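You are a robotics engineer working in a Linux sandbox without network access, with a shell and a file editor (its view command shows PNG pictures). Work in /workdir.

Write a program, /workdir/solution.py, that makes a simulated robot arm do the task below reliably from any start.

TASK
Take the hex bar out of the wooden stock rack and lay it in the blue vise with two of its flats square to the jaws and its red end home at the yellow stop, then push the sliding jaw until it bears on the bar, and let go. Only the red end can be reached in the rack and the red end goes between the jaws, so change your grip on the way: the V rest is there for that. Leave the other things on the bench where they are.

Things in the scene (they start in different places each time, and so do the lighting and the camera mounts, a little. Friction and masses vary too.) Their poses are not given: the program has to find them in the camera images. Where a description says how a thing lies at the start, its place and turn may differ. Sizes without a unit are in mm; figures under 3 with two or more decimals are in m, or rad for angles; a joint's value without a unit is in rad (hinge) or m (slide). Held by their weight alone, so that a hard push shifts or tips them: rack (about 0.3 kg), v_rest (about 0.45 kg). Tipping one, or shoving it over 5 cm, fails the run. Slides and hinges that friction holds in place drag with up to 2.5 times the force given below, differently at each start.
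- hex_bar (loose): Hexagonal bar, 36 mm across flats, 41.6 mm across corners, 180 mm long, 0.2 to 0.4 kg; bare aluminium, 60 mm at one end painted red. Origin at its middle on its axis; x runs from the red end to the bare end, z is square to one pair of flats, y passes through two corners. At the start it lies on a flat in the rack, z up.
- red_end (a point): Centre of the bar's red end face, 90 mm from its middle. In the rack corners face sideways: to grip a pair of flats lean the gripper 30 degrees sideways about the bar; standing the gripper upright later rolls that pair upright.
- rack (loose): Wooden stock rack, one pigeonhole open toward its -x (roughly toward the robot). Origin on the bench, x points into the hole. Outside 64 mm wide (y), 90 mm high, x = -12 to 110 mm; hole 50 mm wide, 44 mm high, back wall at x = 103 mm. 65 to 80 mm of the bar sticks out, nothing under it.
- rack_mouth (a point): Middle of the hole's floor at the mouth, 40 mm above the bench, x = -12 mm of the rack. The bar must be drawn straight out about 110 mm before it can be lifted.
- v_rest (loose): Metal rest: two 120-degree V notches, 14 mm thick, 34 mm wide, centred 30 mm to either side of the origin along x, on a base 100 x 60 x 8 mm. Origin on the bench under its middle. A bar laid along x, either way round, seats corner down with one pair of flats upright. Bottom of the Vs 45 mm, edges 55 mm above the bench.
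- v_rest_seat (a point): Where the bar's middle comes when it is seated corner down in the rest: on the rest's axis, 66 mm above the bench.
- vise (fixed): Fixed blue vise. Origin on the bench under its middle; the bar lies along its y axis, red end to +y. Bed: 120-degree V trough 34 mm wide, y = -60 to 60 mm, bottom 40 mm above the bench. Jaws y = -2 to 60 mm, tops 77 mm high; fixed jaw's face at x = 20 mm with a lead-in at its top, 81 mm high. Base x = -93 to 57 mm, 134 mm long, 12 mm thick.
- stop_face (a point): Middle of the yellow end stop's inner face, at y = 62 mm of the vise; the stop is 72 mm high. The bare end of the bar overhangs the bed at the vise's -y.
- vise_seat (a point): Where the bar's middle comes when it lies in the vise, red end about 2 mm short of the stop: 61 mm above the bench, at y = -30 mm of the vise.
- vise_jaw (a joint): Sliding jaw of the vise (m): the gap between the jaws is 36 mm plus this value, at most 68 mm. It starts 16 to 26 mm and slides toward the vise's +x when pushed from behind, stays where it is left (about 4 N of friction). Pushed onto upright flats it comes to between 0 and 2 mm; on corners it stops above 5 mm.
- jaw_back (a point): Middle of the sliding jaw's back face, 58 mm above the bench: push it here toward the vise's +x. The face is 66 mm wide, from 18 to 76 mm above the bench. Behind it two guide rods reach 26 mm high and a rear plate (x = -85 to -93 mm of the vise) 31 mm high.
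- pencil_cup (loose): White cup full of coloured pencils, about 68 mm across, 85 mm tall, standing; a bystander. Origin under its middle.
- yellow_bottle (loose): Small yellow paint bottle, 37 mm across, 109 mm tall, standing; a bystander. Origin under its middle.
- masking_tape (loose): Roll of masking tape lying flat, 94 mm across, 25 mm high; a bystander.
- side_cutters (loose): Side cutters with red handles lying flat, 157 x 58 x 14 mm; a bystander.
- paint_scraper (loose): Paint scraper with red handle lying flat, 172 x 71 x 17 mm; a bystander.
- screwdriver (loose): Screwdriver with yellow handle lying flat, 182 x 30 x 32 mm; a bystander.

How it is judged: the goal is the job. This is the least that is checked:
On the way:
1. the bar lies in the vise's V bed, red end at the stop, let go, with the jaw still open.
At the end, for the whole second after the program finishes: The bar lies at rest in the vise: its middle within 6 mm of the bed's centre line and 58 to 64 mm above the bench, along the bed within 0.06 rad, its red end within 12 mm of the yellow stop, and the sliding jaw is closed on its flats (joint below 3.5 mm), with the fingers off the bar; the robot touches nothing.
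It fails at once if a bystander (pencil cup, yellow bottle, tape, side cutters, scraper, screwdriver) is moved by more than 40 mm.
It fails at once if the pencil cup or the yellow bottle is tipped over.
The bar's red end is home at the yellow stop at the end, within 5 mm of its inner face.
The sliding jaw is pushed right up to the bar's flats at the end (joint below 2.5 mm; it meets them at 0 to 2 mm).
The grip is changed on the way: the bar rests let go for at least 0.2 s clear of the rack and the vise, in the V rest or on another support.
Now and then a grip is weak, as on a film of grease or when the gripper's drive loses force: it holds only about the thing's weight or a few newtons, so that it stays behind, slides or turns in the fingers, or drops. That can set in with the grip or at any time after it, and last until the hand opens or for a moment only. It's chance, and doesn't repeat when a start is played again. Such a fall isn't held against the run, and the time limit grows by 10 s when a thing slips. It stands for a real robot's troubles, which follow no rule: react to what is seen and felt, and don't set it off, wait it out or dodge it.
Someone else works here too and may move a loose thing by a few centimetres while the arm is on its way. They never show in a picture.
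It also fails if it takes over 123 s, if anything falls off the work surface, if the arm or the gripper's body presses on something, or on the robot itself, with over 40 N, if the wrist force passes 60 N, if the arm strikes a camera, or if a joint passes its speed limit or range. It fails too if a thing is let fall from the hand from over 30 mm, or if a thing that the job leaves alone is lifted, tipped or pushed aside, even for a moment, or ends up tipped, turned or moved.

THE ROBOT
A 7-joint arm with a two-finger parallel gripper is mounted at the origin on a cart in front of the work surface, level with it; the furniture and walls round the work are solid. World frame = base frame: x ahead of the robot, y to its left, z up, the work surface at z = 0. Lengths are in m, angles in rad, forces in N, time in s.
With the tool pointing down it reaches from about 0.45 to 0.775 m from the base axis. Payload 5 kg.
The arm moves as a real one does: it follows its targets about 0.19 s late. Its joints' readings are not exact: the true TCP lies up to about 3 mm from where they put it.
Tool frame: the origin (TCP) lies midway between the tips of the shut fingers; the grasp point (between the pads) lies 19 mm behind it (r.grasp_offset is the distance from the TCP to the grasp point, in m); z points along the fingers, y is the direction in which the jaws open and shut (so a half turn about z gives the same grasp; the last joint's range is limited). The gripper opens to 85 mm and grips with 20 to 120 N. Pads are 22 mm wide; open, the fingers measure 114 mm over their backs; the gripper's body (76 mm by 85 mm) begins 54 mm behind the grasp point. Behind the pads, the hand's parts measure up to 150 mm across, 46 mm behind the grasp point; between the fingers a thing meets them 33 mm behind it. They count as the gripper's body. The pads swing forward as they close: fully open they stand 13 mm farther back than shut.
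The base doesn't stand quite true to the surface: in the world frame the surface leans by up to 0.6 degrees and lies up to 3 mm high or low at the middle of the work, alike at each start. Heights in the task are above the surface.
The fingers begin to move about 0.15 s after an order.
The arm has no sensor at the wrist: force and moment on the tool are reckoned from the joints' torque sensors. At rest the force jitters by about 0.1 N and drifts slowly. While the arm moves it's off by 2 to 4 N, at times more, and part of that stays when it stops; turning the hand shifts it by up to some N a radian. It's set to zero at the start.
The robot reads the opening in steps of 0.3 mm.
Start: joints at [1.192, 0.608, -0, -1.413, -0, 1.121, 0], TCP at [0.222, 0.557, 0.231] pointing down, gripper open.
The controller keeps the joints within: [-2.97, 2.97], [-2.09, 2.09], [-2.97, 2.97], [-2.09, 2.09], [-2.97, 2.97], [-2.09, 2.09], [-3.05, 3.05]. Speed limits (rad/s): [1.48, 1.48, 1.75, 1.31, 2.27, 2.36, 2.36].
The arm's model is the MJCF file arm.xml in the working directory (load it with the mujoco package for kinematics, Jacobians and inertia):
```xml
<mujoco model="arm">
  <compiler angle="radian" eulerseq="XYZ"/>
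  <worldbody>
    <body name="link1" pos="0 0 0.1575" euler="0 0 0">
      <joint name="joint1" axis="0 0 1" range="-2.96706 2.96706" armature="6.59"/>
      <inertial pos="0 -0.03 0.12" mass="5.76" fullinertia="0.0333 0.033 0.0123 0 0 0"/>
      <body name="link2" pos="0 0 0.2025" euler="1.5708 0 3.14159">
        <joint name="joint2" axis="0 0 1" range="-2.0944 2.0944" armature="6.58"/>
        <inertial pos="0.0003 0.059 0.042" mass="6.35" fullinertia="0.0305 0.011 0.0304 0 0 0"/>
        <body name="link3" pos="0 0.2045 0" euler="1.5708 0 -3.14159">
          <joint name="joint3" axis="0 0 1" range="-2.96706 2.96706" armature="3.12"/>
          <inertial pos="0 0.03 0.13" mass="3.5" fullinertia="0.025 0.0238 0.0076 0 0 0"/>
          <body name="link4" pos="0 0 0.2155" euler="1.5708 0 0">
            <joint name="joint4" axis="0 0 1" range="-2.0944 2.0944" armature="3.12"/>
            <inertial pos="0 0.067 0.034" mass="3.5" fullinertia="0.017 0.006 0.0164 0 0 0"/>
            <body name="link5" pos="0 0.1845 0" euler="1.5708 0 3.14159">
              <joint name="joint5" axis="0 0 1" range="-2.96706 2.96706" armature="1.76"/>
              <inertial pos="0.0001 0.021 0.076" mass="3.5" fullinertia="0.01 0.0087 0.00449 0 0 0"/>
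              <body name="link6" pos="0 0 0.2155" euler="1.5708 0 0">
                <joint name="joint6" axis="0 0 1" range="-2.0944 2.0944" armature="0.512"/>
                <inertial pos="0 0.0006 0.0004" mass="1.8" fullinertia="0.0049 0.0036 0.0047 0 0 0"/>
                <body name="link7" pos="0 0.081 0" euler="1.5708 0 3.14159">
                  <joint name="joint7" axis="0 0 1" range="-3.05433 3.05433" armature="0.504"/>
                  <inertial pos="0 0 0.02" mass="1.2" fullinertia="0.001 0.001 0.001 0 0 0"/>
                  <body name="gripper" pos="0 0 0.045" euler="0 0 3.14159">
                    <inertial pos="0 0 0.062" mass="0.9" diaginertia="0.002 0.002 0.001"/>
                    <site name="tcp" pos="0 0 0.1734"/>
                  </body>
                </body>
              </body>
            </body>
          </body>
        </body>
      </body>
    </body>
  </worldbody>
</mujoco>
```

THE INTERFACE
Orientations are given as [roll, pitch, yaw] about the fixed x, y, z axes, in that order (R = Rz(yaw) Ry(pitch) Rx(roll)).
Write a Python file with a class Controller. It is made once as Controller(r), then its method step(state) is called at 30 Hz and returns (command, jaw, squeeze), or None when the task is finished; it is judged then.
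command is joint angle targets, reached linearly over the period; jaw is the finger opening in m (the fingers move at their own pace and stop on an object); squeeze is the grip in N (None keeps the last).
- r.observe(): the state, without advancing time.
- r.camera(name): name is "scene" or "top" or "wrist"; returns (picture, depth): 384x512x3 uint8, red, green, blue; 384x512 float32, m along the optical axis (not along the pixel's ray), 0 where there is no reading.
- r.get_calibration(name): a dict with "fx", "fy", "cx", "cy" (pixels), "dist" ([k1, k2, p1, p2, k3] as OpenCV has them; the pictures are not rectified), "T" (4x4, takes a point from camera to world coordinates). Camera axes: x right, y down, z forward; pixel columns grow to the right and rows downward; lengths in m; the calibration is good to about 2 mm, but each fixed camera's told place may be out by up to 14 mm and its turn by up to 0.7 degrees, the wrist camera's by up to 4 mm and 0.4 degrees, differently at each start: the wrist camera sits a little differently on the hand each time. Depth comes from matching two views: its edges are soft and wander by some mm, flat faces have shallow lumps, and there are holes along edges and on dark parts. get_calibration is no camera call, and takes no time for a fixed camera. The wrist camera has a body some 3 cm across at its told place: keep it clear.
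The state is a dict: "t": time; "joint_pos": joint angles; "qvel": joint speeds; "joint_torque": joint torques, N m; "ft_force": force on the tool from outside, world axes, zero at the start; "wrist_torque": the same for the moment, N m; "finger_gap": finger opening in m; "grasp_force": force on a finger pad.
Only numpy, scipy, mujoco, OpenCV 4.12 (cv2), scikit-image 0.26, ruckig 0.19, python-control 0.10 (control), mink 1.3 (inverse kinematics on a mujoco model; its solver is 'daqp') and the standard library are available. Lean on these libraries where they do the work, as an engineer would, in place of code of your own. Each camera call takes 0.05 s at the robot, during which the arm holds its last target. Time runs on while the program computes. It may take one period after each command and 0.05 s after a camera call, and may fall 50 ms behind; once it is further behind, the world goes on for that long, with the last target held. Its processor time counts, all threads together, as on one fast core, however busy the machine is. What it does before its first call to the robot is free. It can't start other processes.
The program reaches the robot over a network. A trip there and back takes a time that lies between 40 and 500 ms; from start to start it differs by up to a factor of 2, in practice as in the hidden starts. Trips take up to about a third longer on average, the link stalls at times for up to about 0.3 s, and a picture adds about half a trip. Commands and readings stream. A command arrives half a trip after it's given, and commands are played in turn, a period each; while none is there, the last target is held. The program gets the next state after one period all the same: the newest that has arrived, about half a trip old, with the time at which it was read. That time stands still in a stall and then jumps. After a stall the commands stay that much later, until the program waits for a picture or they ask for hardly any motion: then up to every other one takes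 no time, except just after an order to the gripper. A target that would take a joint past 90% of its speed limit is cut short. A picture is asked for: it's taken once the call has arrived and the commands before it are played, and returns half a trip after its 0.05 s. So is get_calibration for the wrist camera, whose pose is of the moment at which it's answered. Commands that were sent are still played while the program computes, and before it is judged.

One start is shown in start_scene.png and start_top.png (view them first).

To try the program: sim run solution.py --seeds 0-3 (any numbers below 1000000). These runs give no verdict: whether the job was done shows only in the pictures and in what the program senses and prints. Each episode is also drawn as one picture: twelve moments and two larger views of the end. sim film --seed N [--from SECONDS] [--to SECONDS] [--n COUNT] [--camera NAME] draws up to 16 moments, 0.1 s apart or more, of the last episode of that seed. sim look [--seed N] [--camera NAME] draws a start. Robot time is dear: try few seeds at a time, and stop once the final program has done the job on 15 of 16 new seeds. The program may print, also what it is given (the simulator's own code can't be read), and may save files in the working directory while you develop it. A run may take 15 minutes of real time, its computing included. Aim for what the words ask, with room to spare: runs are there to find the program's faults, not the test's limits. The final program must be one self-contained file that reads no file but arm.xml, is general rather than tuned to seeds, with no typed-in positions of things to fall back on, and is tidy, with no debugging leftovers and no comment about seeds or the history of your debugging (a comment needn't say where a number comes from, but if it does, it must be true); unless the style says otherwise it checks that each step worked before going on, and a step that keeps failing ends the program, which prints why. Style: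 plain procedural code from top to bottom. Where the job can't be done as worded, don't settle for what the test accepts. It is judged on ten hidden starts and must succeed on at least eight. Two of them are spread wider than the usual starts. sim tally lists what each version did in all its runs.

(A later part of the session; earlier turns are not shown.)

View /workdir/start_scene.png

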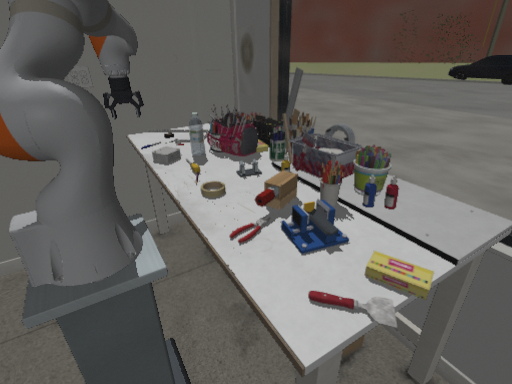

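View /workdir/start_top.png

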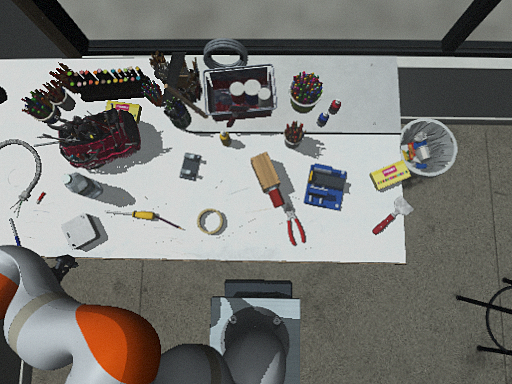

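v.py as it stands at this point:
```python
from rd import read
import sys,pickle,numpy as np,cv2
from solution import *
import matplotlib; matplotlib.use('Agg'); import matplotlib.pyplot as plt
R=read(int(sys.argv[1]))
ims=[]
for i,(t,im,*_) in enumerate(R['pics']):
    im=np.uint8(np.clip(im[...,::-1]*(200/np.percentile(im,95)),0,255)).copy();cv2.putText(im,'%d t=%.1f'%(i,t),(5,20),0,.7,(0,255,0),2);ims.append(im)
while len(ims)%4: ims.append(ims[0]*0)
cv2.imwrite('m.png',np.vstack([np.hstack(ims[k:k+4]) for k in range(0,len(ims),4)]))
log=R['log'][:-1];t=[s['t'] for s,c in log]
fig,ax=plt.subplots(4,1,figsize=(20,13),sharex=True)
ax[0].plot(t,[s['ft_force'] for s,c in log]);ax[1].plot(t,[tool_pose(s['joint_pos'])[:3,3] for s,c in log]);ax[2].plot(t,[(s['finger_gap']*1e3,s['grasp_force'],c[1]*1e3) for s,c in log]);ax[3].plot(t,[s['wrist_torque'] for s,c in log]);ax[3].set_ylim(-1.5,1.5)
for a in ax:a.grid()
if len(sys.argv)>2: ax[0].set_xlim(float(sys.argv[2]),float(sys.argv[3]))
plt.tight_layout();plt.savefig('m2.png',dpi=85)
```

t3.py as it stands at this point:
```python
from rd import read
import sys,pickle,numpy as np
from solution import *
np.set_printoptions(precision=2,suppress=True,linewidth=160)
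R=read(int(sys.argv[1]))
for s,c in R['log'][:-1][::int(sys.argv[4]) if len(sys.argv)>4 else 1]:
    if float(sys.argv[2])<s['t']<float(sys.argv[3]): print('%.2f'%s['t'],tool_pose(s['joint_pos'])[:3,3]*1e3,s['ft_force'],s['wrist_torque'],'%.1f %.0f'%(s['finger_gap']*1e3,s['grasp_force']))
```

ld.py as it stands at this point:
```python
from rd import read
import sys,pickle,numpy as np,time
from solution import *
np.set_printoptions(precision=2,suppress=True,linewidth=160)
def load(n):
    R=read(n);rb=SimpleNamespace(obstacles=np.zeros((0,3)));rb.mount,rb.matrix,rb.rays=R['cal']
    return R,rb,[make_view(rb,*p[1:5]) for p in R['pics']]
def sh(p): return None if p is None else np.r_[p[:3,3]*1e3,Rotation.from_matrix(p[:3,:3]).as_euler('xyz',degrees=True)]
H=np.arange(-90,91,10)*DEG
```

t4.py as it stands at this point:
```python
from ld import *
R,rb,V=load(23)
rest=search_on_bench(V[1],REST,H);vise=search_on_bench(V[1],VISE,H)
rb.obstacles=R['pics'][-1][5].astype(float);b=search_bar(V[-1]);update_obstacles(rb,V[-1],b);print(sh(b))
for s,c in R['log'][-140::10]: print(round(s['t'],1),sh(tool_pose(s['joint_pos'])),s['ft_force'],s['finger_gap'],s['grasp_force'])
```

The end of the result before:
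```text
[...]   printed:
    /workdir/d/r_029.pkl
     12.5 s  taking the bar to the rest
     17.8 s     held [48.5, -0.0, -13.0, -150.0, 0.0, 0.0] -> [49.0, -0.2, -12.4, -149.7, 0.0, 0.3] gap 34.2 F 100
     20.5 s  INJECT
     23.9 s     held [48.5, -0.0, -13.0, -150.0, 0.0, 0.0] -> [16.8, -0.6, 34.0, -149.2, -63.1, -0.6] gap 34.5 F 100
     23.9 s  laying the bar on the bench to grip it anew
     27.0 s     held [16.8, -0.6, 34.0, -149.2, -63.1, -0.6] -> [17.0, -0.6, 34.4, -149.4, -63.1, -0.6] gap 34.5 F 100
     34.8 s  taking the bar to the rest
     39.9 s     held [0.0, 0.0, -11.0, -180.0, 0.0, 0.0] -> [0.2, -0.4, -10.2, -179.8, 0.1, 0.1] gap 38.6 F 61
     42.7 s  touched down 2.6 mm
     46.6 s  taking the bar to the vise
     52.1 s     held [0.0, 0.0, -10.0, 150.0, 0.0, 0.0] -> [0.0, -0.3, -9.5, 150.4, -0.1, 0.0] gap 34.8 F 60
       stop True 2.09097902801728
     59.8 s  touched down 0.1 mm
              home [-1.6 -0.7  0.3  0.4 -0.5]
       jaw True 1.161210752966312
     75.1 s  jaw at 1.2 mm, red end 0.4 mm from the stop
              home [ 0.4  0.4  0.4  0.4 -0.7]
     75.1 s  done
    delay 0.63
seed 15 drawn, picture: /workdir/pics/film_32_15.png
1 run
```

```bash
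cd /workdir; python v.py 28; python t3.py 29 41 43.5 3;  cat > t4.py <<'E'
from ld import *
R,rb,V=load(28)
held=shift(-.0252,0,.0396);held[:3,:3]=Rotation.from_euler('xyz',[-149,-78.4,178.5],degrees=True).as_matrix()
import matplotlib; matplotlib.use('Agg'); import matplotlib.pyplot as plt
fig,ax=plt.subplots(1,2,figsize=(16,9))
for k,i in enumerate((5,6)):
  v=V[i];P=apply(inv(v.tool),v.points);P=P[(abs(P[:,1])<.025)&(abs(P[:,0])<.1)];ax[k].scatter(P[:,0],-P[:,2],c=P[:,1],s=2);E=apply(held,BAR_EDGES);ax[k].scatter(E[:,0],-E[:,2],c='r',s=4);ax[k].set_aspect(1)
  g=v.tool@held;p=fit_prism(v.red_points,g,(10,4));print(sh(inv(v.tool)@p) if p is not None else None)
  p=fit_prism(v.points,g,(7,4,2));print(sh(inv(v.tool)@p),place_along_axis(v,p)[1])
  hits,ex,red=compare_with_view(v,BAR,g,1);t=depth_tolerance(v,g);print((abs(ex)<t).sum(),(ex>2*t).sum(),(ex<-t).sum())
plt.savefig('m2.png')
E
python t4.py
```

View /workdir/m.png

View /workdir/m2.png

```text
41.02 [ 474.   -184.65  144.56] [ 0.53 -3.51  0.36] [ 0.99 -0.63 -0.62] 38.6 61
41.13 [ 473.81 -184.67  132.6 ] [ 0.3  -2.99  0.67] [ 1.09 -0.95 -0.52] 38.6 61
41.23 [ 473.47 -184.72  123.59] [ 1.49 -2.6  -1.08] [ 1.04 -0.69 -0.59] 38.6 61
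41.33 [ 473.29 -184.7   118.87] [ 1.12 -3.72  0.68] [ 1.14 -0.88 -0.71] 38.6 61
41.43 [ 473.3  -184.73  116.3 ] [ 0.47 -2.2   1.71] [ 1.01 -0.81 -0.53] 40.4 16
41.52 [ 473.34 -184.69  113.84] [ 0.87 -2.47  1.19] [ 1.01 -0.81 -0.5 ] 38.3 62
41.63 [ 473.36 -184.71  109.33] [ 1.03 -2.89  0.51] [ 1.02 -0.74 -0.57] 38.3 62
41.73 [ 473.31 -184.71  104.45] [ 1.06 -2.62 -0.  ] [ 0.98 -0.65 -0.54] 38.3 62
41.83 [ 473.32 -184.69   98.28] [ 1.11 -2.84  0.15] [ 1.02 -0.7  -0.57] 38.3 62
41.93 [ 473.31 -184.71   92.36] [ 0.18 -2.62 -0.49] [ 0.95 -0.64 -0.48] 38.3 62
42.02 [ 473.32 -184.72   86.88] [ 0.53 -3.17 -0.07] [ 1.01 -0.71 -0.57] 38.3 62
42.13 [ 473.32 -184.72   80.43] [ 1.04 -2.23 -0.22] [ 0.96 -0.64 -0.47] 38.3 62
42.23 [ 473.31 -184.68   74.4 ] [ 0.29 -3.4   0.74] [ 1.09 -0.83 -0.64] 38.3 62
42.32 [ 473.29 -184.71   69.43] [ 0.74 -3.13 -0.14] [ 1.03 -0.72 -0.58] 38.3 62
42.43 [ 473.23 -184.68   63.76] [ 1.17 -2.19 -0.65] [ 0.97 -0.69 -0.46] 38.3 62
42.53 [ 473.2  -184.7    61.18] [ 0.24 -1.72 -0.04] [ 0.95 -0.77 -0.34] 38.3 62
42.62 [ 473.23 -184.69   59.56] [-0.39 -1.51  0.41] [ 0.96 -0.91 -0.24] 38.3 62
42.73 [ 473.25 -184.68   58.55] [-0.06 -0.31  6.52] [ 0.67 -0.65 -0.37] 38.3 62
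42.83 [ 473.34 -184.71   58.39] [ 0.24  1.32 12.05] [ 0.48 -0.34 -0.52] 38.3 63
42.93 [ 473.36 -184.66   58.32] [ 0.05  1.91 14.1 ] [ 0.39 -0.22 -0.55] 38.3 63
43.03 [ 473.39 -184.69   58.28] [-0.02  2.27 14.8 ] [ 0.33 -0.11 -0.58] 38.3 63
43.13 [ 473.44 -184.65   58.31] [-0.06  2.32 15.11] [ 0.31 -0.06 -0.6 ] 38.3 63
43.21 [ 473.37 -184.68   58.38] [ 0.25  1.01 10.5 ] [ 0.55 -0.35 -0.52] 38.3 63
43.33 [ 473.29 -184.68   58.44] [-0.15 -2.39  3.08] [ 0.82 -0.78 -0.42] 52.8 0
43.43 [ 473.29 -184.67   58.51] [-0.17 -2.66  2.83] [ 0.82 -0.76 -0.45] 54.2 0
[ -24.39    0.98   39.76 -144.54  -79.11  174.1 ]
[ -24.87    0.42   39.67 -147.18  -78.72  176.76] 2758
4578 131 1821
[ -24.53    4.21   39.72 -132.78  -78.45  161.69]
[ -23.41    4.63   39.94 -130.05  -79.16  159.28] 0
4660 264 1783
```

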